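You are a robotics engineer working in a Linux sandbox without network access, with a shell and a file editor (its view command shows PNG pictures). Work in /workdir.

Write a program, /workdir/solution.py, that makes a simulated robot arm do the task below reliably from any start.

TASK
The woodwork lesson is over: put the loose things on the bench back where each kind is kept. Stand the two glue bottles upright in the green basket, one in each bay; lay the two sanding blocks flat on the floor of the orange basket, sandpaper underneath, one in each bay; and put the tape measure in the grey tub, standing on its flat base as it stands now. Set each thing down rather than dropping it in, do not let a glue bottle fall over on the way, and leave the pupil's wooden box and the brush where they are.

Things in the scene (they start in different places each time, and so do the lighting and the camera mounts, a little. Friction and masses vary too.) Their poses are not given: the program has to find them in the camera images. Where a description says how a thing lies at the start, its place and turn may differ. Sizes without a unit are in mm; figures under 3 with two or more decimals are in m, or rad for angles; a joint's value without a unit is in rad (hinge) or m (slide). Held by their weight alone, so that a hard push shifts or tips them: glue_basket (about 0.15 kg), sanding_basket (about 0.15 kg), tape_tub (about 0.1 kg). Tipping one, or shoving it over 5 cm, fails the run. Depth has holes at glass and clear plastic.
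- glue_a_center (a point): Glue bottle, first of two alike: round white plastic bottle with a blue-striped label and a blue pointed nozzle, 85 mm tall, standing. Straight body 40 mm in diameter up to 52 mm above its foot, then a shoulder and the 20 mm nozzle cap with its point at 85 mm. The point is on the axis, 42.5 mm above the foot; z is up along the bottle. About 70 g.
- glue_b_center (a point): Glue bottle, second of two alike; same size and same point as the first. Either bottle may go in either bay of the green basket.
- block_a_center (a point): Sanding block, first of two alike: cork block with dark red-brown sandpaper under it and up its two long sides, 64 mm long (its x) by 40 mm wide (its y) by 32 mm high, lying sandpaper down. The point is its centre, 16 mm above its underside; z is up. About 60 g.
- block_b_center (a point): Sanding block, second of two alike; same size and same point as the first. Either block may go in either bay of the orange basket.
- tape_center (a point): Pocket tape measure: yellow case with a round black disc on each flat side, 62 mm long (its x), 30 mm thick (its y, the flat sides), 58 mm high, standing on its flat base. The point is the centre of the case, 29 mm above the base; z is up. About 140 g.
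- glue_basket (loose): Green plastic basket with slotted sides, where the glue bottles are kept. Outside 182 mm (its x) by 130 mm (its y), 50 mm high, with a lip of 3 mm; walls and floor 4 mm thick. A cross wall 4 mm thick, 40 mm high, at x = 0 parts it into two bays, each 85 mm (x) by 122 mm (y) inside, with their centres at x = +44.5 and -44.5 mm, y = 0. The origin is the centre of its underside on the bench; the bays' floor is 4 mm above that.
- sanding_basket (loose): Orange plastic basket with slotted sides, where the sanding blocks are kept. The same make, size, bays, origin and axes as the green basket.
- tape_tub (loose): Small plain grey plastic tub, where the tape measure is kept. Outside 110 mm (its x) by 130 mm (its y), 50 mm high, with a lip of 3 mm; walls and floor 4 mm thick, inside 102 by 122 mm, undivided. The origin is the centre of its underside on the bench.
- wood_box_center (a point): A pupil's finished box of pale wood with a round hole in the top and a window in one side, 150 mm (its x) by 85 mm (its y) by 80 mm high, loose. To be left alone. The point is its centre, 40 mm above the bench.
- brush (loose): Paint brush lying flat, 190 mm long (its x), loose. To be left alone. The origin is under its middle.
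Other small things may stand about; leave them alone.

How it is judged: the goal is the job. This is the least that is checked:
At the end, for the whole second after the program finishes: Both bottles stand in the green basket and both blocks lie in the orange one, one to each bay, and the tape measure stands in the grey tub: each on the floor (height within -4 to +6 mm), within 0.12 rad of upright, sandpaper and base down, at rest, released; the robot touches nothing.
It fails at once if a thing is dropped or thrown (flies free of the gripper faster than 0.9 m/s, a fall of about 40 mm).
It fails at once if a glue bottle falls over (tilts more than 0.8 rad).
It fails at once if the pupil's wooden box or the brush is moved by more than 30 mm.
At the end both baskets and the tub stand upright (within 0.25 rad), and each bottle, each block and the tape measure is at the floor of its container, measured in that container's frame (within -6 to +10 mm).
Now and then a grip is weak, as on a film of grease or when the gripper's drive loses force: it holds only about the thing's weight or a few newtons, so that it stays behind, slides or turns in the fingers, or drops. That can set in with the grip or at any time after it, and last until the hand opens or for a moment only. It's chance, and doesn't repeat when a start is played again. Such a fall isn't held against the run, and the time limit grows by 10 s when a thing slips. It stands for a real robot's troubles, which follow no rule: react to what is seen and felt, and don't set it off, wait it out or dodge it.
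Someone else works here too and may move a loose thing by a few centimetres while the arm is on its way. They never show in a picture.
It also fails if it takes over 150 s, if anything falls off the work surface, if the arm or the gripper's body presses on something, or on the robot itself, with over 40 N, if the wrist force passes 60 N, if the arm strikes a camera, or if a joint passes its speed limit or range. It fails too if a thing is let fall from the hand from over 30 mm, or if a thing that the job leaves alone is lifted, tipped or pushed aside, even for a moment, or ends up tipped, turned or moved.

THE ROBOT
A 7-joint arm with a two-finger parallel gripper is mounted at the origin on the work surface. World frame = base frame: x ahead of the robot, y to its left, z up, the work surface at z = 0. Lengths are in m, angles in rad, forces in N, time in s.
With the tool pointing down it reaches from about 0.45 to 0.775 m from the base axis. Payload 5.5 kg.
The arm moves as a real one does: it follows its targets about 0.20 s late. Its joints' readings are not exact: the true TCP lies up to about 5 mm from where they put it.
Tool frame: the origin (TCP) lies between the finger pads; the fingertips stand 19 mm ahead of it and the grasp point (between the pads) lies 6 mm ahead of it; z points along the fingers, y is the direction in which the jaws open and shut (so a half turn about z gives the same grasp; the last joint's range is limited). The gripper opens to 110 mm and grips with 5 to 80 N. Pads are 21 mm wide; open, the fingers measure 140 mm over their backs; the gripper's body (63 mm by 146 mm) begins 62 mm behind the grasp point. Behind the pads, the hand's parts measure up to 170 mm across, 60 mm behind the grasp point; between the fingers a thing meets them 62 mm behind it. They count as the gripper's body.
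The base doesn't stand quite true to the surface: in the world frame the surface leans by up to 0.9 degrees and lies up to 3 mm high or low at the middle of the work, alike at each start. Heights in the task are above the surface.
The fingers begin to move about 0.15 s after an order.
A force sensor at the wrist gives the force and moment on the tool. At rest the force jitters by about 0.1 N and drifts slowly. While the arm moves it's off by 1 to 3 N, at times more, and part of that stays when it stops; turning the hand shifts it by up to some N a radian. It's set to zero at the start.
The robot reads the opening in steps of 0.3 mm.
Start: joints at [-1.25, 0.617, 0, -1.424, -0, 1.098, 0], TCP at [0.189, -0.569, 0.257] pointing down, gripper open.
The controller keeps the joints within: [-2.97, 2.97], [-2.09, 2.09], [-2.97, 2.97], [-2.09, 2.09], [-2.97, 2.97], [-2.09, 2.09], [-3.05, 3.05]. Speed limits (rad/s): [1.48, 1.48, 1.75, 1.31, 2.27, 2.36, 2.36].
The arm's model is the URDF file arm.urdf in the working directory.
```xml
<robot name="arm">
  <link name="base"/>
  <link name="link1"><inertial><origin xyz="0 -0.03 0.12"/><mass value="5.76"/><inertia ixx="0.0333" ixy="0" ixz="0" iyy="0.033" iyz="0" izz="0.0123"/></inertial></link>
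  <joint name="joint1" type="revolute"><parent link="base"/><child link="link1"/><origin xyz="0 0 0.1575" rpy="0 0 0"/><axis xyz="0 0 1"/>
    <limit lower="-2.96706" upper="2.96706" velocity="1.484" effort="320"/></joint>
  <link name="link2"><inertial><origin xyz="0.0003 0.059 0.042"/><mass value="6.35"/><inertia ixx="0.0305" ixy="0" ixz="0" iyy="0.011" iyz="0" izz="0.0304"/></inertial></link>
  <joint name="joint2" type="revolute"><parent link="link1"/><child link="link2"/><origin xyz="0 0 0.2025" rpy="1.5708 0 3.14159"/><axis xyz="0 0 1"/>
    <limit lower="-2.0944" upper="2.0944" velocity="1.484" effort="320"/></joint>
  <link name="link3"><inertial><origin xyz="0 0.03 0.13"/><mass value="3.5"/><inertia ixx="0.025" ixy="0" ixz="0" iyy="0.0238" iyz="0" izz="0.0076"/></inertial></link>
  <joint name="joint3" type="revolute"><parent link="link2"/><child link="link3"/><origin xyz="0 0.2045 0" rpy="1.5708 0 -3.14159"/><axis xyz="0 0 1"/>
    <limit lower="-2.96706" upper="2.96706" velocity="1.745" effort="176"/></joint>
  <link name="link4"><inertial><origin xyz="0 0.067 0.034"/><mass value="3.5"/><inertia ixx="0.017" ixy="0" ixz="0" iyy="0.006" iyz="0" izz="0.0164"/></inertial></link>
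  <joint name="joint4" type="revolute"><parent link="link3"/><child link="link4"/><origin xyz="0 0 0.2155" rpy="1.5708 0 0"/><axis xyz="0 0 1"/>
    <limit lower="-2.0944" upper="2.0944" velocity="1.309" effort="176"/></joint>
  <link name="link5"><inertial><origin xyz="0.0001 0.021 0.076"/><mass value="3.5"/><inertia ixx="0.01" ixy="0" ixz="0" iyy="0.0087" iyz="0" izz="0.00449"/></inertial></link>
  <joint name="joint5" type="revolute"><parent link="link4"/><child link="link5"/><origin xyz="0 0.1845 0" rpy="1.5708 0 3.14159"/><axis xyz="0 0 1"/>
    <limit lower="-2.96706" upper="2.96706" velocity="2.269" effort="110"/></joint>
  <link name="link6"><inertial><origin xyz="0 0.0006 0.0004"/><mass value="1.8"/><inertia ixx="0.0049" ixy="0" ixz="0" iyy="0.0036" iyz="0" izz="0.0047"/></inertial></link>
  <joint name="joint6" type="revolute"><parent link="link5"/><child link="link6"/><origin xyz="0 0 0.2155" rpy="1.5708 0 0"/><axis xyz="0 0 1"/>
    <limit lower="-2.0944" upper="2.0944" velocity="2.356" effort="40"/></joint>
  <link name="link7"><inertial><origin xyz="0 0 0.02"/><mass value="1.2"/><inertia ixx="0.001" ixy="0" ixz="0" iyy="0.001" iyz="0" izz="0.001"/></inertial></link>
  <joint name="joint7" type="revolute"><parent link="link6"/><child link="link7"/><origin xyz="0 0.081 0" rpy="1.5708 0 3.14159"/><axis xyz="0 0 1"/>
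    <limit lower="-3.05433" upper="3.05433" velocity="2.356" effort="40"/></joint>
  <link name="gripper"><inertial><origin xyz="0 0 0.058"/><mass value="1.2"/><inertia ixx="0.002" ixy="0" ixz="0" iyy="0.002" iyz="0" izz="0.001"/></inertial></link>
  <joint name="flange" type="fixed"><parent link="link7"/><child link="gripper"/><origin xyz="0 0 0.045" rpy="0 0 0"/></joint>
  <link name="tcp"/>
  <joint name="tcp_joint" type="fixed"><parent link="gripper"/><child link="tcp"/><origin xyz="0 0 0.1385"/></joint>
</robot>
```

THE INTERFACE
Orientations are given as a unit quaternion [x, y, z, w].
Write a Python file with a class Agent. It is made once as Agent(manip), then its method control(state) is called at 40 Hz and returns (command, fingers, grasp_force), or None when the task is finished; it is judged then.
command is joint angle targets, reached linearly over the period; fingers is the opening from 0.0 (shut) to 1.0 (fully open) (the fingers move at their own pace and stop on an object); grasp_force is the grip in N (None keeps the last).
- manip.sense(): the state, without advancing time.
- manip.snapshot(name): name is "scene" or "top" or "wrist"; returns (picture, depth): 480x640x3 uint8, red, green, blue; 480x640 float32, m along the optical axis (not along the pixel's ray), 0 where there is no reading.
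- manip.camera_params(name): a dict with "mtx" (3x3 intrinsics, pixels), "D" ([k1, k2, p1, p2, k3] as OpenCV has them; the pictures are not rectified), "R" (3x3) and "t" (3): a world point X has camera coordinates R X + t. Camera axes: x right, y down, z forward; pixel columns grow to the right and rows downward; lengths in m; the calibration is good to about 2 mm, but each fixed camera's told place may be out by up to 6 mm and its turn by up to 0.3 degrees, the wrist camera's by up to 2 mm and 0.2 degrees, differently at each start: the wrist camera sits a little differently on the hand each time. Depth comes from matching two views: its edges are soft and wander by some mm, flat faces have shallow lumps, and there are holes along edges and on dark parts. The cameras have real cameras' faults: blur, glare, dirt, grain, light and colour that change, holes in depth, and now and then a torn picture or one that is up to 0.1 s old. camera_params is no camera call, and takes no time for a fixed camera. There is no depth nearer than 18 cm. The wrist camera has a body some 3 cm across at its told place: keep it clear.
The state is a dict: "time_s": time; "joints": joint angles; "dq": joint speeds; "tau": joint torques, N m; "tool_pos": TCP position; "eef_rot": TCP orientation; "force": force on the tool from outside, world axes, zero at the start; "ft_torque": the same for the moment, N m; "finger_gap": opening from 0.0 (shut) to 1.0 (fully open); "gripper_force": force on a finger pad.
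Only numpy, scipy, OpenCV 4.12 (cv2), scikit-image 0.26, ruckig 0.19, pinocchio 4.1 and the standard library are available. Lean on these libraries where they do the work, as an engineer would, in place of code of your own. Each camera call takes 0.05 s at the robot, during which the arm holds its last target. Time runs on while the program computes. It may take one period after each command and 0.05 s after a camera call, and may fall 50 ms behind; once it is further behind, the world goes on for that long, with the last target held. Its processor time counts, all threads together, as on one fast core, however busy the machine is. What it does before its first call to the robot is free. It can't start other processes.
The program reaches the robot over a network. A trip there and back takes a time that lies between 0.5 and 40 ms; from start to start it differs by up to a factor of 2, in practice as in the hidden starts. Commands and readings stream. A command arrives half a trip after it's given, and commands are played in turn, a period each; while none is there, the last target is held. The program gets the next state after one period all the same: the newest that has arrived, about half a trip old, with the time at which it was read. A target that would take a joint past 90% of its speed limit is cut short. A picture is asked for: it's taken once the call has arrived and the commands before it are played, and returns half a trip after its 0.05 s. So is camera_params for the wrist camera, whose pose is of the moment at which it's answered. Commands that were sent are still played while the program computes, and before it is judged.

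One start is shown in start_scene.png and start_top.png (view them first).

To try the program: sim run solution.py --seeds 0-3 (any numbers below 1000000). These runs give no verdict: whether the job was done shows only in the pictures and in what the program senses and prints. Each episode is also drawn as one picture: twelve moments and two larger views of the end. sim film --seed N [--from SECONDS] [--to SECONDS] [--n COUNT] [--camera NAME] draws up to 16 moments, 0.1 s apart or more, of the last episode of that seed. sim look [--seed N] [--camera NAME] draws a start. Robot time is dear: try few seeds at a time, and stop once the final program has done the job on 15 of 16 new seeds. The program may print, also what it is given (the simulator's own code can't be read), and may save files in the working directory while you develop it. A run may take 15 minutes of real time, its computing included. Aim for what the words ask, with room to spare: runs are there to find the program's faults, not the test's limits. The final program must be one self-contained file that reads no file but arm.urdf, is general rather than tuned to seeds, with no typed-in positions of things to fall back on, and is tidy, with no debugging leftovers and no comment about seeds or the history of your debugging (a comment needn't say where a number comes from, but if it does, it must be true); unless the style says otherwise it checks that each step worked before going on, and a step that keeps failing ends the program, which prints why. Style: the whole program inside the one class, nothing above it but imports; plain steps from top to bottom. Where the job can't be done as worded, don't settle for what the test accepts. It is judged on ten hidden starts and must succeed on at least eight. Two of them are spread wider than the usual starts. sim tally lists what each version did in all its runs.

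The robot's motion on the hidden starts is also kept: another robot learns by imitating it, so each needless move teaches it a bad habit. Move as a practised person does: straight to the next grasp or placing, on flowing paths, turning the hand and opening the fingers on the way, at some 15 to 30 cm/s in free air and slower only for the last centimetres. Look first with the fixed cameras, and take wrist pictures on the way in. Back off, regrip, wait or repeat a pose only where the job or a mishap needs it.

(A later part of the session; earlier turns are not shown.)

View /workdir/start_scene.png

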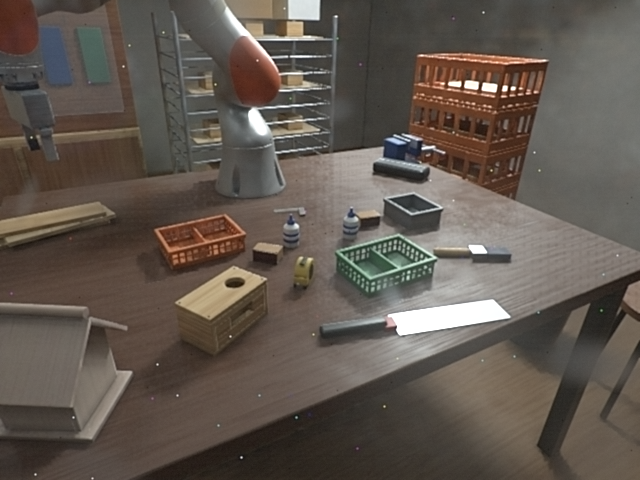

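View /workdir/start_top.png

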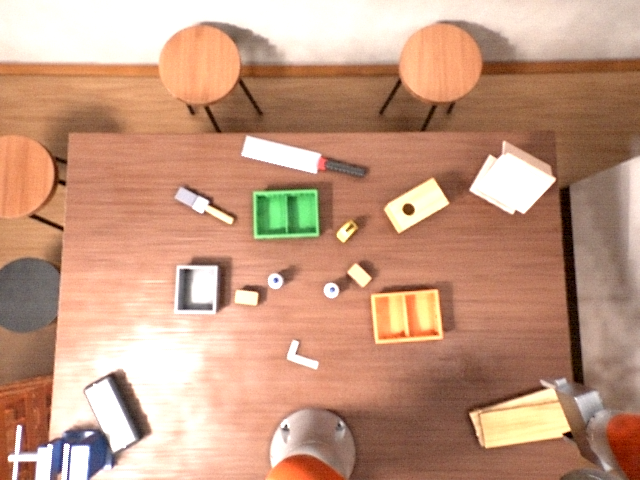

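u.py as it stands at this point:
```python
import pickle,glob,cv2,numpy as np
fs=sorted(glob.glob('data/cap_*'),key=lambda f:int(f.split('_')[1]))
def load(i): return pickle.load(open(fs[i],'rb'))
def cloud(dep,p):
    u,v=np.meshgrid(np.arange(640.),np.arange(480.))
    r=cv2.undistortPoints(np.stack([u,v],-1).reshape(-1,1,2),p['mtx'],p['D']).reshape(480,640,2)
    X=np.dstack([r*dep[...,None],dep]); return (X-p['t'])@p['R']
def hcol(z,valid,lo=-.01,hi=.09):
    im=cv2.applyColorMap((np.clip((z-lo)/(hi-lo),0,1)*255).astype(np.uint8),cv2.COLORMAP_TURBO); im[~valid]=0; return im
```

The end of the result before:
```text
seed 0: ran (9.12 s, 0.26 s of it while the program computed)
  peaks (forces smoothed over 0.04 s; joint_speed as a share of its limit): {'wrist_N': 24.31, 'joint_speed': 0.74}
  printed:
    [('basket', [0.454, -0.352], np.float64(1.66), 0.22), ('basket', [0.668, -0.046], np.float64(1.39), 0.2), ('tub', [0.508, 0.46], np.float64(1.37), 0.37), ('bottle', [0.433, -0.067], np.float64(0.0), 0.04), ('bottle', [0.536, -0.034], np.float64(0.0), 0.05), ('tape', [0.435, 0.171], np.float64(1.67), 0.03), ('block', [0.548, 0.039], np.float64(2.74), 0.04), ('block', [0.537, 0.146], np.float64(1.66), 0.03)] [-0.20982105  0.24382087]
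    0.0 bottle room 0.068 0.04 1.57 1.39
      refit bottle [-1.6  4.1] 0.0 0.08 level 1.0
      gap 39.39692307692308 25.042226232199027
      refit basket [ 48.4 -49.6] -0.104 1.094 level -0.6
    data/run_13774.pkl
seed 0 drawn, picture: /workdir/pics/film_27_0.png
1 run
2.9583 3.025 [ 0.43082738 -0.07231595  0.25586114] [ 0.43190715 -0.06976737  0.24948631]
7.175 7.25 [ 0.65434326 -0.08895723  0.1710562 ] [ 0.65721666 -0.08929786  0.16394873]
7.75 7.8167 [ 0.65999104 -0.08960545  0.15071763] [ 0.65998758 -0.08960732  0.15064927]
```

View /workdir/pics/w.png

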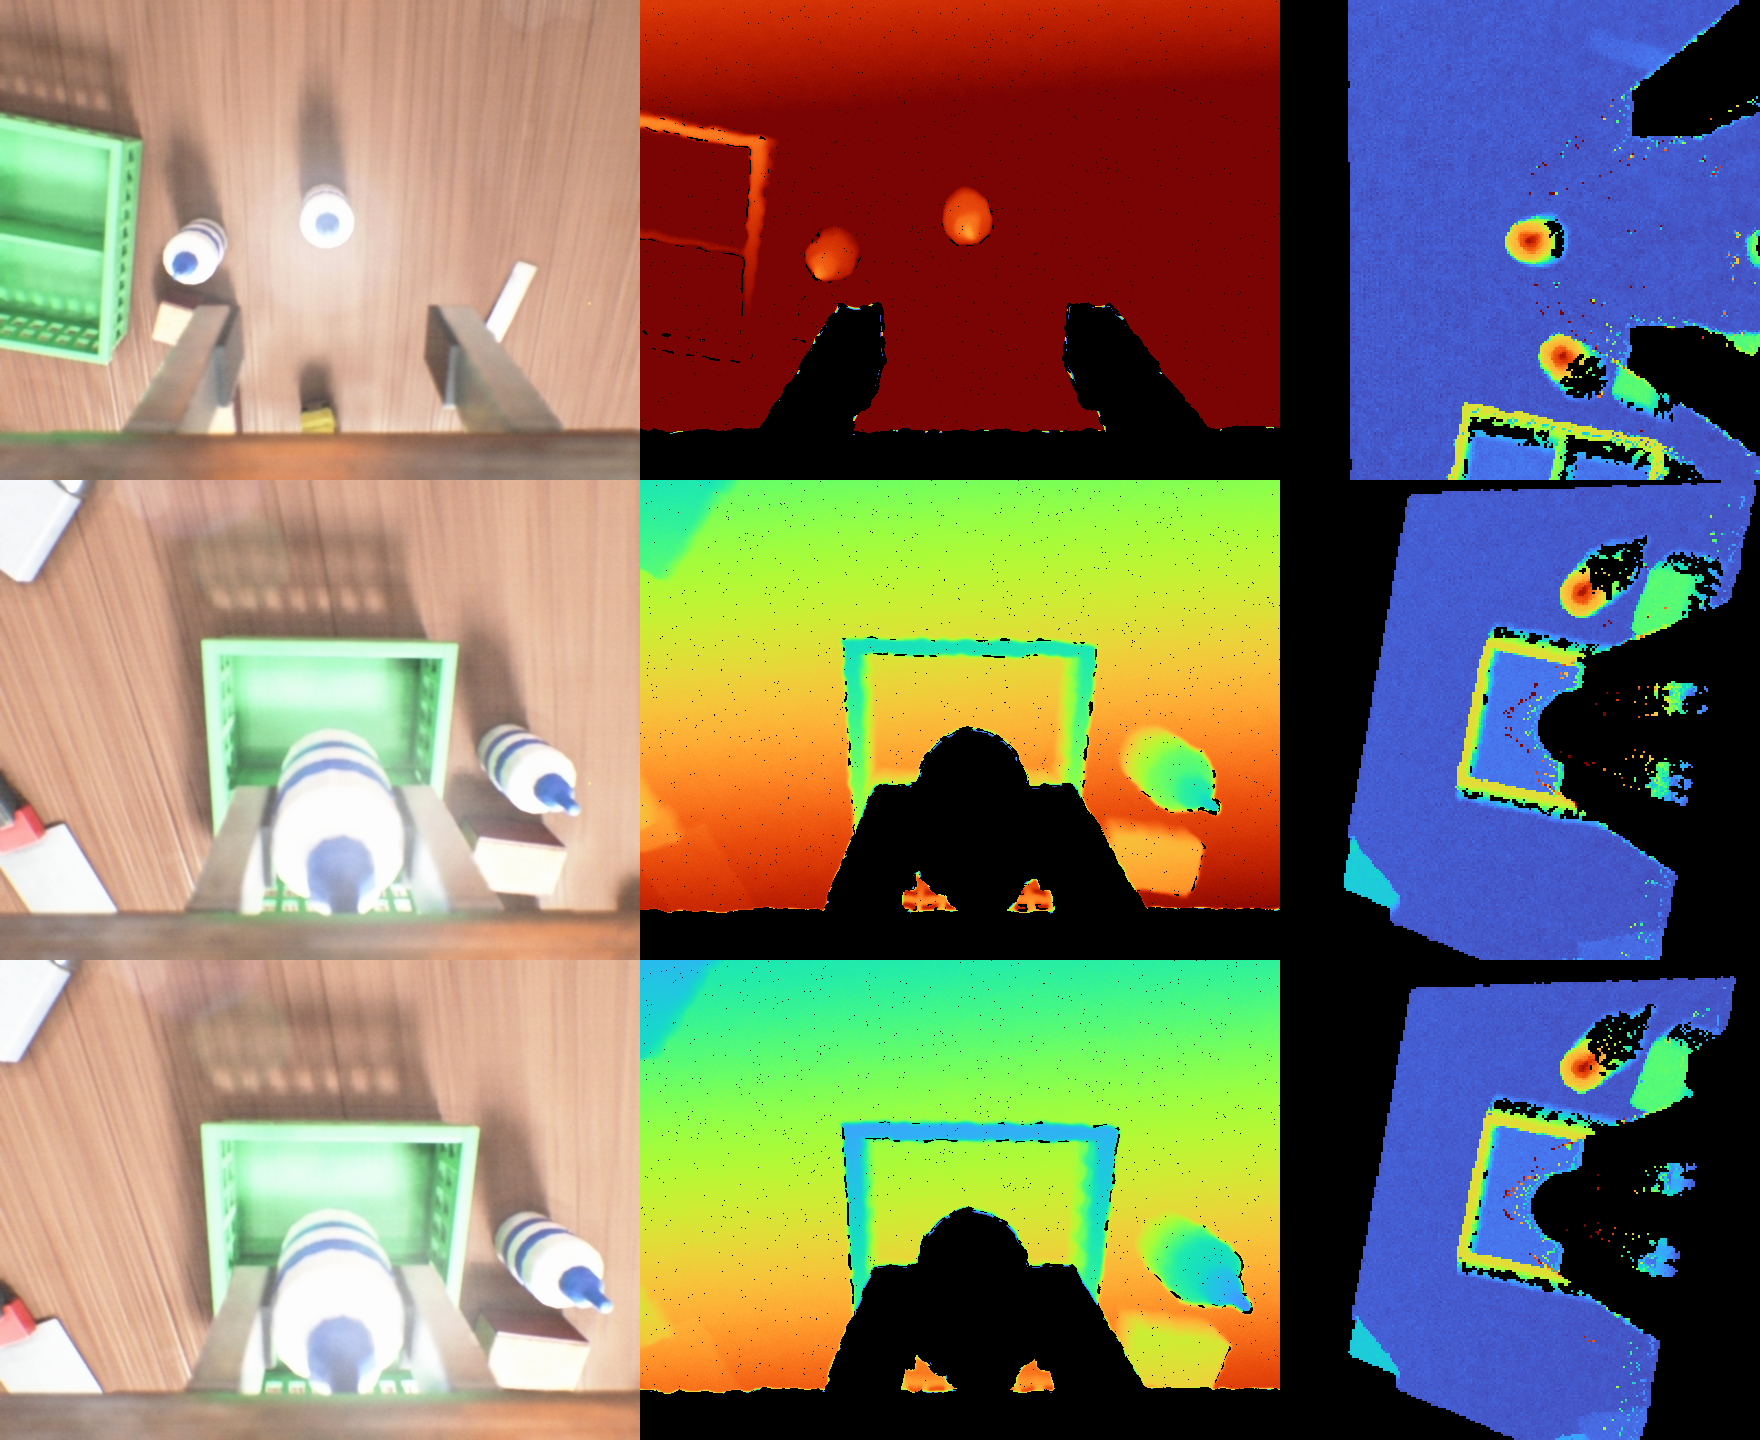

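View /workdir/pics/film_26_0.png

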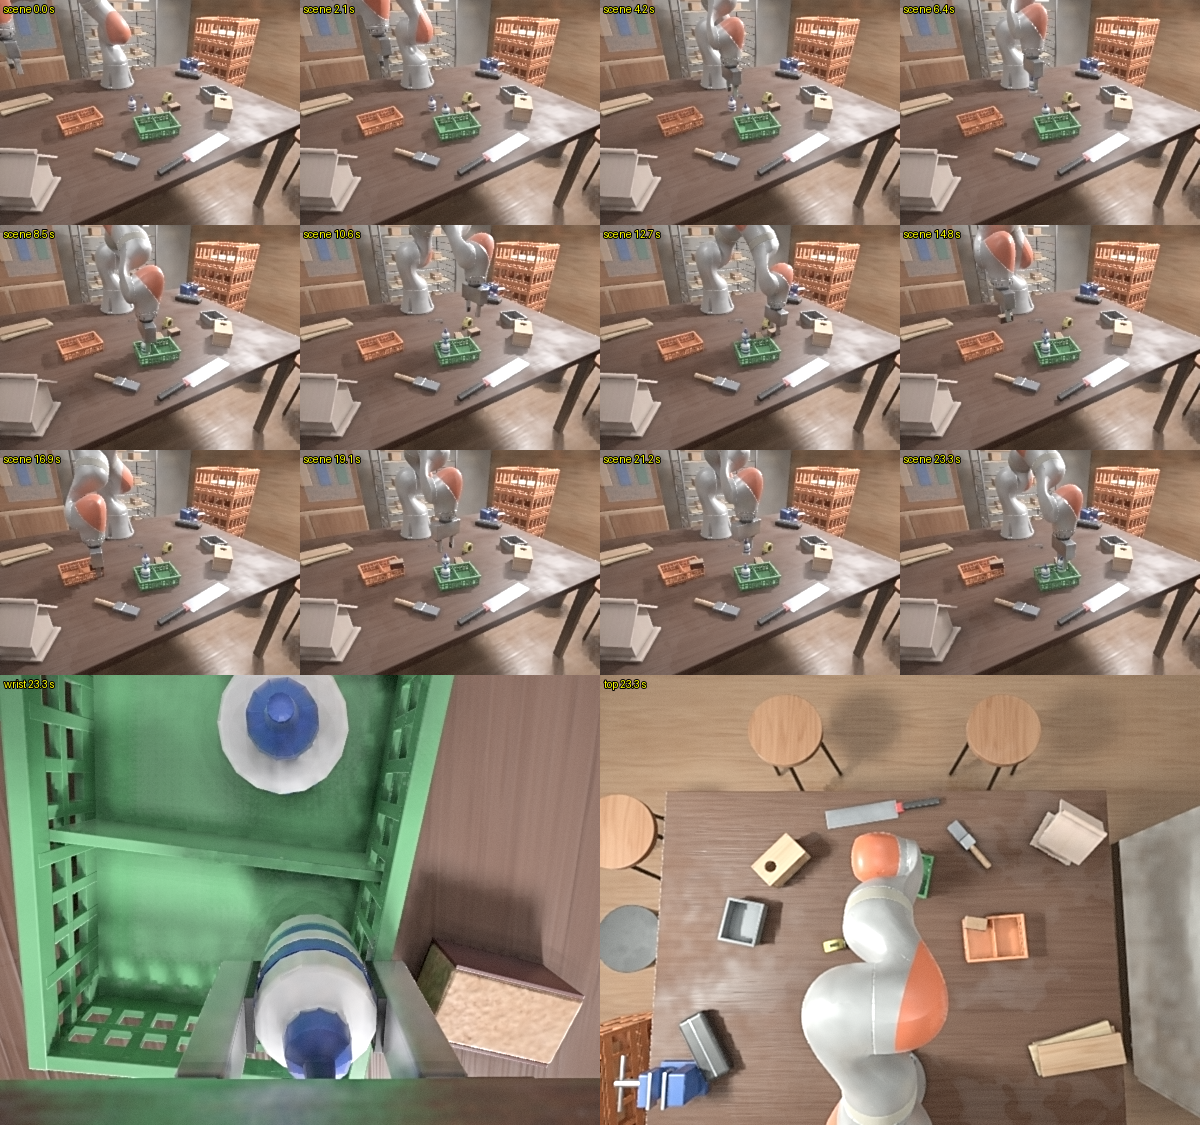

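```bash
cd /workdir; cat > v3.py <<'E'
from u import *
import sys
np.set_printoptions(precision=1,suppress=True,linewidth=200)
d=pickle.load(open(sys.argv[1],'rb'));a,b=float(sys.argv[2]),float(sys.argv[3])
for st,c,pl,ct in d['log'][::int(sys.argv[4])]:
    if a<=st['time_s']<=b and c: print('%.3f'%st['time_s'],pl[:3]*1e3,st['tool_pos']*1e3-[0,0,6],st['force'],'gap %.1f cmd %.0f gf %.1f'%(st['finger_gap']*110,c[1]*110,st['gripper_force']),'ms %.0f'%(ct*1e3))
E
python3 v3.py data/run_13774.pkl 2.3 7.9 2
```

```text
2.308 [ 396.3 -142.6  264.5] [ 369.3 -201.2  264.5] [-0.1  1.   1. ] gap 66.0 cmd 66 gf 0.0 ms 0
2.358 [ 402.4 -130.   264.5] [ 375.4 -188.7  264.5] [-0.6  0.3 -0.6] gap 66.0 cmd 66 gf 0.0 ms 0
2.408 [ 408.5 -117.4  264.5] [ 381.4 -176.   264.5] [ 0.7  0.  -0.4] gap 66.0 cmd 66 gf 0.0 ms 0
2.458 [ 414.4 -105.2  264.5] [ 387.5 -163.5  264.5] [-0.3  0.1 -0.7] gap 66.0 cmd 66 gf 0.0 ms 0
2.508 [419.8 -94.2 264.5] [ 393.6 -150.9  264.5] [-0.8 -0.8 -1. ] gap 66.0 cmd 66 gf 0.0 ms 1
2.558 [424.3 -84.8 264.1] [ 399.7 -138.5  264.5] [0.  0.2 0.4] gap 66.0 cmd 66 gf 0.0 ms 0
2.608 [427.9 -77.5 262.5] [ 405.6 -126.2  264.5] [ 0.1  0.1 -0.5] gap 66.0 cmd 66 gf 0.0 ms 0
2.658 [430.5 -72.2 259.2] [ 411.2 -114.4  264.4] [ 0.7  0.9 -0. ] gap 66.0 cmd 66 gf 0.0 ms 0
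2.708 [432.1 -68.9 254.2] [ 416.4 -103.7  264.1] [ 0.5  1.9 -0.5] gap 66.0 cmd 66 gf 0.0 ms 0
2.758 [432.8 -67.3 248.3] [420.9 -94.2 263.2] [ 1.7  2.6 -0.3] gap 66.0 cmd 66 gf 0.0 ms 0
2.808 [433.  -66.9 242.2] [424.5 -86.3 261.4] [1.1 1.5 0.7] gap 66.0 cmd 66 gf 0.0 ms 0
2.858 [433.  -66.9 236.8] [427.4 -80.  258.4] [0.8 1.2 1.1] gap 66.0 cmd 66 gf 0.0 ms 0
2.908 [433.  -66.9 232.6] [429.5 -75.5 254.5] [1.2 1.  0.4] gap 66.0 cmd 66 gf 0.0 ms 0
2.958 [433.  -66.8 230.4] [430.8 -72.3 249.9] [0.4 1.2 0.7] gap 66.0 cmd 66 gf 0.0 ms 13
3.075 [432.9 -66.5 229.6] [432.3 -68.6 239.5] [ 0.6  1.1 -1. ] gap 66.0 cmd 66 gf 0.0 ms 0
3.125 [432.4 -65.3 229.1] [432.6 -68.  236.5] [ 0.3  0.3 -1.1] gap 66.0 cmd 66 gf 0.0 ms 0
3.175 [431.9 -63.9 227.5] [432.7 -67.5 234.2] [ 0.1 -0.2 -1.1] gap 66.0 cmd 66 gf 0.0 ms 0
3.225 [431.5 -63.  224.1] [432.7 -67.  232.5] [ 0.2 -0.7 -0.2] gap 66.0 cmd 66 gf 0.0 ms 0
3.275 [431.4 -62.8 218.6] [432.6 -66.2 231. ] [ 0.3 -0.2  0.5] gap 66.0 cmd 66 gf 0.0 ms 0
3.325 [431.4 -62.8 211.6] [432.4 -65.4 229.4] [ 0.4 -0.4  0.6] gap 66.0 cmd 66 gf 0.0 ms 1
3.375 [431.4 -62.8 203.7] [432.1 -64.6 227. ] [-0.5 -0.2  0.7] gap 66.0 cmd 66 gf 0.0 ms 0
3.425 [431.4 -62.8 195.7] [432.  -64.  223.5] [-0.4  0.1  1.4] gap 66.0 cmd 66 gf 0.0 ms 0
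3.475 [431.4 -62.8 187.7] [431.9 -63.5 218.7] [-0.1  0.5  0.7] gap 66.0 cmd 66 gf 0.0 ms 0
3.525 [431.4 -62.8 179.7] [431.9 -63.3 212.9] [0.5 0.3 0.1] gap 66.0 cmd 66 gf 0.0 ms 0
3.575 [431.4 -62.8 171.7] [431.8 -63.1 206.3] [ 0.2 -0.3  0.3] gap 66.0 cmd 66 gf 0.0 ms 0
3.625 [431.4 -62.8 163.7] [431.8 -63.  199.2] [-0.4 -0.4 -0.9] gap 66.0 cmd 66 gf 0.0 ms 0
3.675 [431.4 -62.8 155.7] [431.8 -62.9 191.7] [-0.7 -0.2  0.1] gap 66.0 cmd 66 gf 0.0 ms 0
3.725 [431.4 -62.8 147.7] [431.8 -62.9 184.1] [-0.7 -0.   0.1] gap 66.0 cmd 66 gf 0.0 ms 0
3.775 [431.4 -62.8 139.7] [431.8 -62.9 176.3] [ 0.3 -0.5  0.4] gap 66.0 cmd 66 gf 0.0 ms 0
3.825 [431.4 -62.8 131.7] [431.8 -62.9 168.4] [ 1.  -0.2  0.2] gap 66.0 cmd 66 gf 0.0 ms 0
3.875 [431.4 -62.8 123.7] [431.8 -62.8 160.5] [0.7 0.5 0.2] gap 66.0 cmd 66 gf 0.0 ms 0
3.925 [431.4 -62.8 115.7] [431.8 -62.8 152.5] [-0.4  0.4 -0.4] gap 66.0 cmd 66 gf 0.0 ms 0
3.975 [431.4 -62.8 107.7] [431.8 -62.8 144.6] [-0.2 -0.1 -0.2] gap 66.0 cmd 66 gf 0.0 ms 0
4.025 [431.4 -62.8  99.7] [431.8 -62.8 136.6] [-0.3  0.9  0.1] gap 66.0 cmd 66 gf 0.0 ms 0
4.075 [431.4 -62.8  91.7] [431.9 -62.8 128.6] [ 0.7 -0.4  0.6] gap 66.0 cmd 66 gf 0.0 ms 0
4.125 [431.4 -62.8  83.7] [431.8 -62.8 120.6] [ 0.2 -1.1 -0.4] gap 66.0 cmd 66 gf 0.0 ms 0
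4.175 [431.4 -62.8  75.7] [431.8 -62.8 112.7] [ 0.1 -0.8  0.1] gap 66.0 cmd 66 gf 0.0 ms 1
4.225 [431.4 -62.8  67.7] [431.8 -62.8 104.6] [ 0.4 -0.8  0.3] gap 66.0 cmd 66 gf 0.0 ms 0
4.275 [431.4 -62.8  59.8] [431.8 -62.8  96.7] [ 0.4 -0.1  0.6] gap 66.0 cmd 66 gf 0.0 ms 1
4.325 [431.4 -62.8  52.4] [431.8 -62.8  88.7] [-0.6  0.2  0. ] gap 66.0 cmd 66 gf 0.0 ms 0
4.375 [431.4 -62.8  46.4] [431.8 -62.8  80.7] [-0.7  0.9 -0.1] gap 66.0 cmd 66 gf 0.0 ms 0
4.425 [431.4 -62.8  42.4] [431.8 -62.8  72.8] [-0.6  0.1 -0.6] gap 66.0 cmd 66 gf 0.0 ms 1
4.475 [431.4 -62.8  40.5] [431.8 -62.8  65.2] [ 0.5  0.7 -1.4] gap 66.0 cmd 66 gf 0.0 ms 0
4.525 [431.4 -62.8  39.8] [431.7 -62.8  58.4] [ 0.4  0.7 -1.3] gap 66.0 cmd 66 gf 0.0 ms 0
4.575 [431.4 -62.8  39.8] [431.6 -62.8  52.7] [ 0.1  0.3 -1.8] gap 66.0 cmd 66 gf 0.0 ms 1
4.625 [431.4 -62.8  39.8] [431.5 -62.8  48.3] [ 0.4 -0.3 -1.4] gap 66.0 cmd 66 gf 0.0 ms 0
4.675 [431.4 -62.8  39.8] [431.5 -62.8  45.3] [ 0.  -0.4 -1.1] gap 66.0 cmd 0 gf 0.0 ms 0
4.725 [431.4 -62.8  39.8] [431.4 -62.8  43.2] [ 0.2  0.1 -0.8] gap 66.0 cmd 0 gf 0.0 ms 0
4.775 [431.4 -62.8  39.8] [431.4 -62.8  41.9] [-0.1 -0.3 -0.5] gap 66.0 cmd 0 gf 0.0 ms 0
4.825 [431.4 -62.8  39.8] [431.4 -62.8  41.1] [ 0.1  0.1 -0.7] gap 66.0 cmd 0 gf 0.0 ms 0
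4.875 [431.4 -62.8  39.8] [431.4 -62.7  40.6] [ 0.  -0.1 -0.3] gap 61.1 cmd 0 gf 0.0 ms 0
4.925 [431.4 -62.8  39.8] [431.4 -62.8  40.3] [ 0.1  0.1 -0.2] gap 46.1 cmd 0 gf 0.0 ms 0
4.975 [431.4 -62.8  39.8] [431.4 -62.8  40.1] [-2.8  0.3 13.4] gap 39.4 cmd 0 gf 25.0 ms 0
5.025 [431.4 -62.8  39.8] [431.4 -62.8  40.1] [-3.8  0.6 17.4] gap 39.4 cmd 0 gf 25.0 ms 0
5.075 [431.4 -62.8  39.8] [431.5 -62.8  40.1] [-4.3  0.6 19.8] gap 39.4 cmd 0 gf 25.0 ms 0
5.125 [431.4 -62.8  39.8] [431.5 -62.8  40.1] [-4.9  0.7 21.5] gap 39.4 cmd 0 gf 25.0 ms 0
5.175 [431.4 -62.8  39.8] [431.4 -62.8  40.1] [-5.   0.7 22.5] gap 39.4 cmd 0 gf 25.0 ms 0
5.225 [431.4 -62.8  39.8] [431.4 -62.8  40.1] [-5.1  0.8 23. ] gap 39.4 cmd 0 gf 25.0 ms 0
5.275 [431.4 -62.8  39.8] [431.4 -62.8  40.1] [-5.2  0.7 23.4] gap 39.4 cmd 0 gf 25.0 ms 0
5.325 [431.4 -62.8  40.2] [431.4 -62.8  40.1] [-5.2  0.8 23.6] gap 39.4 cmd 0 gf 25.0 ms 0
5.375 [431.4 -62.8  41.7] [431.5 -62.8  40.1] [-5.2  0.9 23.4] gap 39.4 cmd 0 gf 25.0 ms 0
5.425 [431.4 -62.8  45.1] [431.4 -62.8  40.1] [-4.4  0.6 17.7] gap 39.4 cmd 0 gf 25.0 ms 0
5.475 [431.4 -62.8  50.8] [431.4 -62.8  40.3] [ 0.1  0.  -1.8] gap 39.4 cmd 0 gf 24.9 ms 0
5.525 [431.4 -62.8  58.6] [431.4 -62.8  41.1] [ 0.  -0.2 -1.8] gap 39.4 cmd 0 gf 24.9 ms 0
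5.575 [431.4 -62.8  68.2] [431.3 -62.8  43. ] [-0.2  0.1 -2.2] gap 39.4 cmd 0 gf 24.9 ms 0
5.625 [431.4 -62.8  78.9] [431.3 -62.8  46.4] [-0.3  0.3 -2.7] gap 39.4 cmd 0 gf 24.9 ms 0
5.675 [431.4 -62.8  89.9] [431.3 -62.8  51.4] [ 0.6  0.  -2.3] gap 39.4 cmd 0 gf 24.9 ms 0
5.725 [431.4 -62.8 100.9] [431.4 -62.8  58.1] [ 0.9 -0.7 -1.6] gap 39.4 cmd 0 gf 24.9 ms 0
5.775 [431.4 -62.8 111.9] [431.5 -62.8  66.1] [ 0.1 -0.7 -1.8] gap 39.4 cmd 0 gf 24.9 ms 1
5.825 [431.6 -62.8 122.9] [431.7 -62.8  75.2] [ 0.5 -0.7 -1.4] gap 39.4 cmd 0 gf 24.9 ms 0
5.875 [432.4 -62.9 133.9] [431.8 -62.8  85. ] [ 0.5 -0.7 -0.7] gap 39.4 cmd 0 gf 24.9 ms 0
5.925 [434.8 -63.2 144.8] [431.9 -62.8  95.3] [ 0.8 -0.   0.1] gap 39.4 cmd 0 gf 24.9 ms 0
5.975 [439.3 -63.7 155.2] [432.1 -62.9 105.8] [ 0.2 -0.5 -0.4] gap 39.4 cmd 0 gf 24.9 ms 0
6.025 [446.  -64.5 164.2] [432.7 -62.9 116.4] [-0.7  0.6 -0.1] gap 39.4 cmd 0 gf 24.9 ms 0
6.075 [454.9 -65.5 171.2] [434.1 -63.1 127.1] [-1.1  1.1 -0.4] gap 39.4 cmd 0 gf 24.9 ms 0
6.125 [466.  -66.8 175.9] [436.8 -63.4 137.5] [-1.7  0.6 -0.2] gap 39.4 cmd 0 gf 24.9 ms 0
6.175 [478.8 -68.3 178.4] [441.  -63.9 147.1] [-2.4 -0.1  1.5] gap 39.4 cmd 0 gf 24.9 ms 0
6.225 [492.5 -69.9 179.4] [447.  -64.6 155.7] [-2.6 -0.9  0.8] gap 39.4 cmd 0 gf 24.9 ms 0
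6.275 [506.4 -71.6 179.6] [454.8 -65.6 162.8] [-2.8  0.1  0.8] gap 39.4 cmd 0 gf 24.9 ms 0
6.325 [520.3 -73.2 179.6] [464.4 -66.7 168.3] [-2.4 -0.4  1.8] gap 39.4 cmd 0 gf 24.9 ms 0
6.375 [534.2 -74.8 179.6] [475.5 -68.  172.3] [-0.5 -0.1  0.1] gap 39.4 cmd 0 gf 24.9 ms 0
6.425 [548.1 -76.5 179.6] [487.5 -69.4 175. ] [-1.7  0.  -0.9] gap 39.4 cmd 0 gf 24.9 ms 0
6.475 [562.  -78.1 179.6] [500.2 -70.9 176.8] [-1.1  0.1 -0. ] gap 39.4 cmd 0 gf 24.9 ms 0
6.525 [575.9 -79.7 179.6] [513.4 -72.5 177.9] [-1.1 -1.3 -0.7] gap 39.4 cmd 0 gf 24.9 ms 1
6.575 [589.8 -81.4 179.6] [526.9 -74.  178.7] [-1.1 -0.5 -0.6] gap 39.4 cmd 0 gf 24.9 ms 0
6.625 [603.7 -83.  179.6] [540.5 -75.7 179.1] [-0.5  0.  -0.5] gap 39.4 cmd 0 gf 24.9 ms 0
6.675 [617.1 -84.6 179.6] [554.3 -77.3 179.4] [ 0.3 -0.3 -0.3] gap 39.4 cmd 0 gf 24.9 ms 0
6.725 [629.4 -86.  179.6] [568.2 -78.9 179.6] [ 0.7 -0.2 -0.1] gap 39.4 cmd 0 gf 24.9 ms 1
6.775 [639.8 -87.2 179.2] [582.  -80.5 179.7] [-0.1 -0.4 -1.1] gap 39.4 cmd 0 gf 24.9 ms 0
6.825 [648.  -88.2 177.6] [595.6 -82.1 179.8] [ 1.7 -0.6 -0.7] gap 39.4 cmd 0 gf 24.9 ms 0
6.875 [654.  -88.9 174.3] [608.5 -83.6 179.7] [ 1.8 -0.4  0.6] gap 39.4 cmd 0 gf 24.9 ms 0
6.925 [657.7 -89.3 169.3] [620.4 -85.  179.5] [0.5 0.2 0.7] gap 39.4 cmd 0 gf 24.9 ms 0
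6.975 [659.5 -89.5 163.4] [630.8 -86.2 178.6] [ 1.9 -0.2  0.6] gap 39.4 cmd 0 gf 24.9 ms 0
7.025 [660.  -89.6 157.3] [639.4 -87.2 176.7] [ 2.1 -0.8  0.4] gap 39.4 cmd 0 gf 24.9 ms 0
7.075 [660.  -89.6 151.9] [646.1 -88.  173.7] [ 1.9 -0.2  0.8] gap 39.4 cmd 0 gf 24.9 ms 0
7.125 [660.  -89.6 147.7] [651.  -88.6 169.8] [1.3 0.3 0.8] gap 39.4 cmd 0 gf 24.9 ms 0
7.175 [660.  -89.6 145.5] [654.3 -89.  165.1] [ 1.   0.3 -0.2] gap 39.4 cmd 0 gf 24.9 ms 36
7.300 [660.  -89.6 144.7] [658.2 -89.4 154. ] [ 0.5 -0.3 -2.4] gap 39.4 cmd 0 gf 24.9 ms 0
7.350 [660.  -89.6 144.6] [658.9 -89.5 151.1] [ 0.8 -0.2 -1.2] gap 39.4 cmd 0 gf 24.9 ms 0
7.400 [660.  -89.6 144.6] [659.3 -89.5 149. ] [ 0.3  0.1 -0.9] gap 39.4 cmd 0 gf 24.9 ms 1
7.450 [660.  -89.6 144.6] [659.6 -89.5 147.4] [ 0.2  0.2 -1.4] gap 39.4 cmd 0 gf 24.9 ms 1
7.500 [660.  -89.6 144.6] [659.7 -89.6 146.4] [ 0.4 -0.  -1.2] gap 39.4 cmd 0 gf 24.9 ms 0
7.550 [660.  -89.6 144.6] [659.8 -89.6 145.6] [ 0.6  0.2 -1.1] gap 39.4 cmd 0 gf 24.9 ms 0
7.600 [660.  -89.6 144.6] [659.9 -89.6 145.2] [ 0.4  0.1 -1.2] gap 39.4 cmd 0 gf 24.9 ms 0
7.650 [660.  -89.6 144.6] [659.9 -89.6 145. ] [ 0.4  0.  -1. ] gap 39.4 cmd 0 gf 24.9 ms 0
7.700 [660.  -89.6 144.6] [659.9 -89.6 144.8] [ 0.4  0.2 -1. ] gap 39.4 cmd 0 gf 24.9 ms 0
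```

```bash
cd /workdir; cat > t2.py <<'E'
from u import *
import time,solution,pinocchio as pin
from types import SimpleNamespace as NS
a=solution.Agent(None)
d=pickle.load(open('data/run_13774.pkl','rb'));p=d['told']['wrist']
u,v=np.meshgrid(np.arange(640.),np.arange(480.))
r=cv2.undistortPoints(np.stack([u,v],-1).reshape(-1,1,2),p['mtx'],p['D']).reshape(480,640,2)
a.rays['wrist']=np.dstack([r,np.ones((480,640))]).astype(np.float32)
M=pin.SE3(d['mount']);ims=[]
for (b,af,pic,dep,ck),_,_ in d['pics']:
  for age in (0,.03,.06):
    t=time.time()
    hole=cv2.morphologyEx((dep==0).astype(np.uint8),cv2.MORPH_OPEN,np.ones((7,7)))
    dd=dep*(cv2.dilate(hole,np.ones((9,9)))==0)
    q=af['joints']-af['dq']*age;C=M*a.hand(q).inverse()
    P=a.points(dd,'wrist',C.rotation,C.translation,2);f=a.plane(P);x,y=a.hand(q).translation[:2]
    V=a.height_map(P,f,(x-.22,y-.22,x+.22,y+.22))
    k,xy,yaws=('basket',np.array([.668,-.046]),1.39+np.linspace(-.1,.1,7)) if x>.6 else ('bottle',np.array([.433,-.067]),[0.])
    r=a.match(V,k,xy,yaws,.03,.002)
    print(age,f*1e3,f@[x,y,1]*1e3,r,time.time()-t)
  ims.append(cv2.resize(hcol(V.z,V.seen>0),None,fx=3,fy=3,interpolation=0))
h=P[:,2]-P[:,:2]@f[:2]-f[2];L=a.local(P[:,:2],r[0],r[1])*1e3
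np.set_printoptions(precision=0,suppress=True,linewidth=200)
m=(abs(L[:,1])<30)
print([(x,int(np.median(h[m&(abs(L[:,0]-x)<.6)])*1e3)) for x in range(-102,-74) if (m&(abs(L[:,0]-x)<.6)).any()])
m=(abs(L[:,0]+50)<20)
print([(x,int(np.median(h[m&(abs(L[:,1]-x)<.6)])*1e3)) for x in list(range(-74,-52))+list(range(52,74)) if (m&(abs(L[:,1]-x)<.6)).any()])
cv2.imwrite('pics/w.png',np.hstack(ims))
E
python3 t2.py
```

View /workdir/pics/w.png

```text
0 [ 22.92589441  -5.1319629  -12.17264689] -1.9127745221099672 (array([ 0.43172608, -0.0619509 ]), np.float64(0.0), np.float32(0.08052812)) 0.017955780029296875
0.03 [23.20467609 -4.94652862 -9.56655468] 0.7975463191094139 (array([ 0.43143246, -0.06277365]), np.float64(0.0), np.float32(0.0796511)) 0.006343364715576172
0.06 [23.23763921 -4.92814448 -6.87981566] 3.49349948319277 (array([ 0.43114681, -0.06354628]), np.float64(0.0), np.float32(0.07884748)) 0.006064414978027344
0 [ 22.61931042  -3.66323668 -14.24158307] 0.9513100776127499 (array([ 0.66732782, -0.04353648]), np.float64(1.3613320796688395), np.float32(0.5281489)) 0.02327585220336914
0.03 [ 23.00598778  -3.68429142 -11.74919457] 3.682173170818334 (array([ 0.66665991, -0.04350103]), np.float64(1.3624541197220483), np.float32(0.52811253)) 0.023026704788208008
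0.06 [23.15390365 -3.8018478  -9.11996212] 6.4010589774373825 (array([ 0.66594722, -0.04343842]), np.float64(1.3632021515568096), np.float32(0.5221581)) 0.02297806739807129
0 [22.88249514 -3.719634   -8.90071829] 6.534706943156176 (array([ 0.66517194, -0.04333046]), np.float64(1.3524945526321728), np.float32(0.59374636)) 0.02370619773864746
0.03 [22.93275132 -3.25712601 -8.82018803] 6.607180603285315 (array([ 0.665183  , -0.04332898]), np.float64(1.3525020056962964), np.float32(0.5934363)) 0.02330160140991211
0.06 [22.95439609 -3.18886228 -8.78238504] 6.6533721282499325 (array([ 0.66520435, -0.04333465]), np.float64(1.3525741504132747), np.float32(0.59478986)) 0.022963523864746094
[(-102, 0), (-101, 0), (-100, 0), (-99, 0), (-98, 0), (-97, 0), (-96, 0), (-95, 0), (-94, 43), (-93, 38), (-92, 17), (-91, 49), (-90, 49), (-89, 49), (-88, 46), (-87, 44), (-86, 39), (-85, 32), (-84, 29), (-83, 24), (-82, 17), (-81, 14), (-80, 10), (-79, 6), (-78, 4), (-77, 3), (-76, 3), (-75, 3)]
[(-73, 31), (-72, 32), (-71, 35), (-70, 39), (-69, 42), (-68, 45), (-67, 47), (-66, 49), (-65, 49), (-64, 49), (-63, 49), (-62, 28), (-61, 38), (-60, 4), (-59, 3), (-58, 3), (-57, 3), (-56, 3), (-55, 3), (-54, 4), (-53, 3), (52, 3), (53, 3), (54, 3), (55, 3), (56, 3), (57, 3), (58, 4), (59, 4), (60, 16), (61, 36), (62, 35), (63, 48), (64, 49), (65, 49), (66, 49), (67, 47), (68, 46), (69, 44), (70, 41), (71, 40), (72, 37), (73, 35)]
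```

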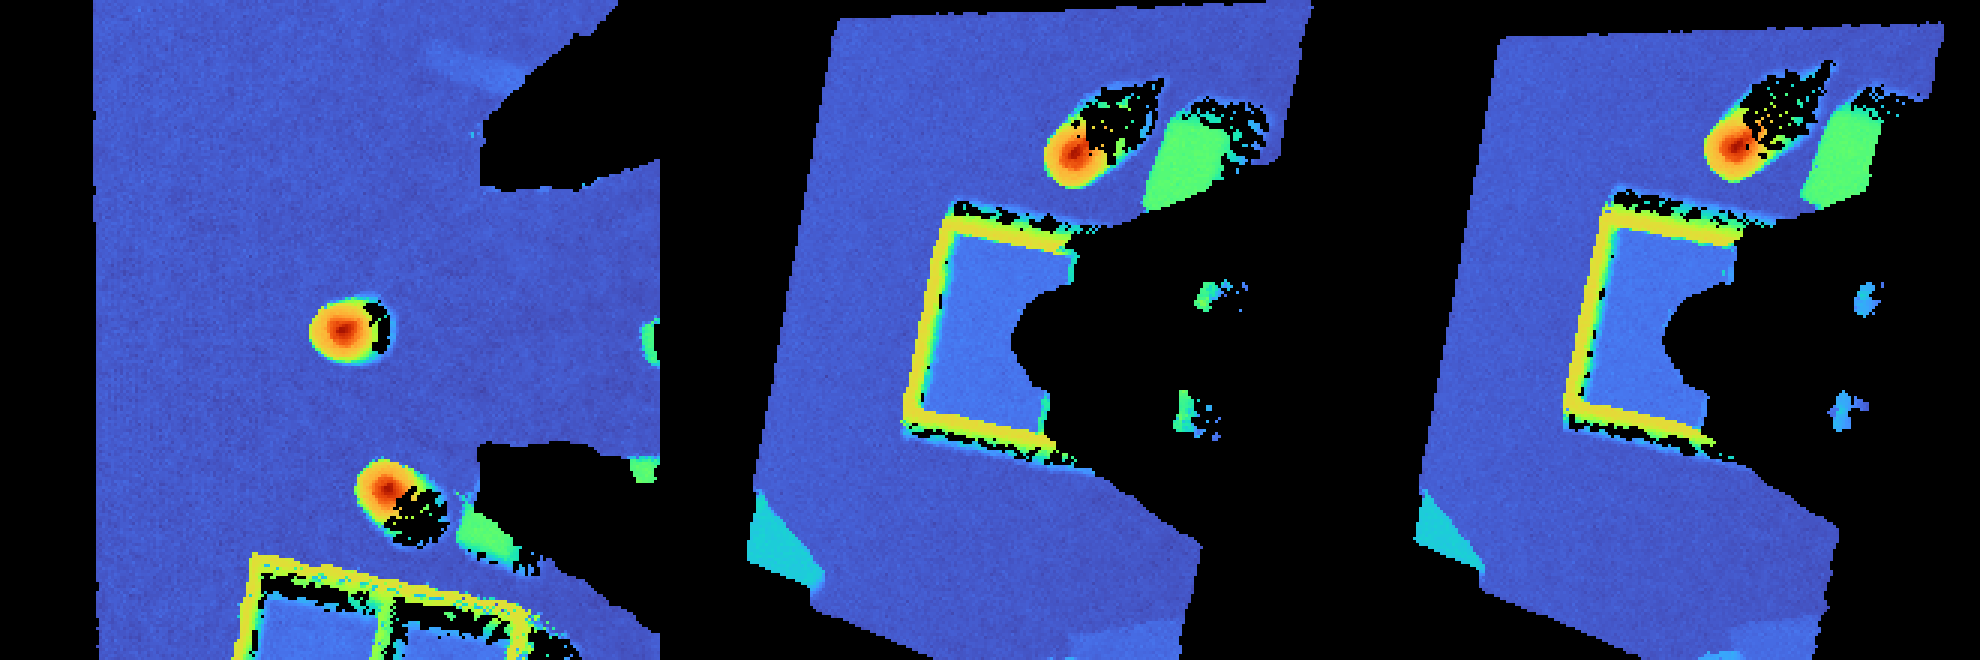

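```bash
cd /workdir; python3 - <<'E'
s=open('t2.py').read()
s=s.replace("for age in (0,.03,.06)","for K in (4,2.5,1.5)").replace("    t=time.time()","    t=time.time();age=.055")
s=s.replace("    q=af","""    m=cv2.medianBlur(dep,3);g=np.hypot(cv2.Sobel(m,-1,1,0),cv2.Sobel(m,-1,0,1))/8*432
    dd=m*(cv2.dilate(hole,np.ones((9,9)))==0)*(g<K*m)
    q=af""").replace("  ims.append","    ims.append").replace("np.hstack(ims)","np.vstack([np.hstack(ims[i::3]) for i in range(3)])")
open('t2.py','w').write(s)
E
python3 t2.py
```

View /workdir/pics/w.png

```text
0.055 [23.01579282 -5.22347392 -7.2843852 ] 3.0149424969502894 (array([ 0.43110023, -0.06504286]), np.float64(0.0), np.float32(0.043613166)) 0.014587879180908203
0.055 [23.03430452 -5.04001227 -7.27333159] 3.0209052586138454 (array([ 0.43122569, -0.0650439 ]), np.float64(0.0), np.float32(0.059320286)) 0.010072469711303711
0.055 [22.92351786 -5.17434405 -7.24375693] 3.0122697469348036 (array([ 0.43127124, -0.06539821]), np.float64(0.0), np.float32(0.087605014)) 0.009155750274658203
0.055 [23.32104107 -4.17729936 -9.77743201] 5.889692160381282 (array([ 0.66574639, -0.04369815]), np.float64(1.3625910807649293), np.float32(0.28999844)) 0.02617049217224121
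0.055 [23.35525206 -4.22998187 -9.80788268] 5.88637592187446 (array([ 0.66573014, -0.04357959]), np.float64(1.363335747917493), np.float32(0.28077188)) 0.03147721290588379
0.055 [23.47740684 -4.09046557 -9.87545625] 5.886473922692734 (array([ 0.66583924, -0.04343658]), np.float64(1.3647839768727619), np.float32(0.27817145)) 0.02919173240661621
0.055 [22.85284401 -3.65177979 -8.84300558] 6.567171764260506 (array([ 0.66516168, -0.04340845]), np.float64(1.3539232801894345), np.float32(0.36666495)) 0.027797698974609375
0.055 [23.00385245 -3.8533163  -8.96415938] 6.563743457978343 (array([ 0.6636383 , -0.04316706]), np.float64(1.3738930398225784), np.float32(0.35377756)) 0.027230024337768555
0.055 [23.07203213 -3.97425131 -9.04357076] 6.540167722662057 (array([ 0.66363828, -0.04319157]), np.float64(1.374098160266876), np.float32(0.32958174)) 0.027235984802246094
[(-102, 0), (-101, 0), (-100, 0), (-99, 0), (-98, 0), (-97, 0), (-96, 0), (-95, 0), (-94, 0), (-93, 49), (-92, 49), (-91, 49), (-90, 49), (-89, 49), (-88, 48), (-78, 4), (-77, 4), (-76, 3), (-75, 3)]
[(-68, 47), (-67, 48), (-66, 49), (-65, 49), (-64, 49), (-63, 49), (-62, 49), (-61, 4), (-60, 3), (-59, 3), (-58, 3), (-57, 3), (-56, 3), (-55, 3), (-54, 3), (-53, 3), (52, 3), (53, 3), (54, 3), (55, 3), (56, 3), (57, 4), (58, 4), (59, 4), (60, 29), (61, 48), (62, 49), (63, 49), (64, 49), (65, 49), (66, 49), (67, 48)]
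```

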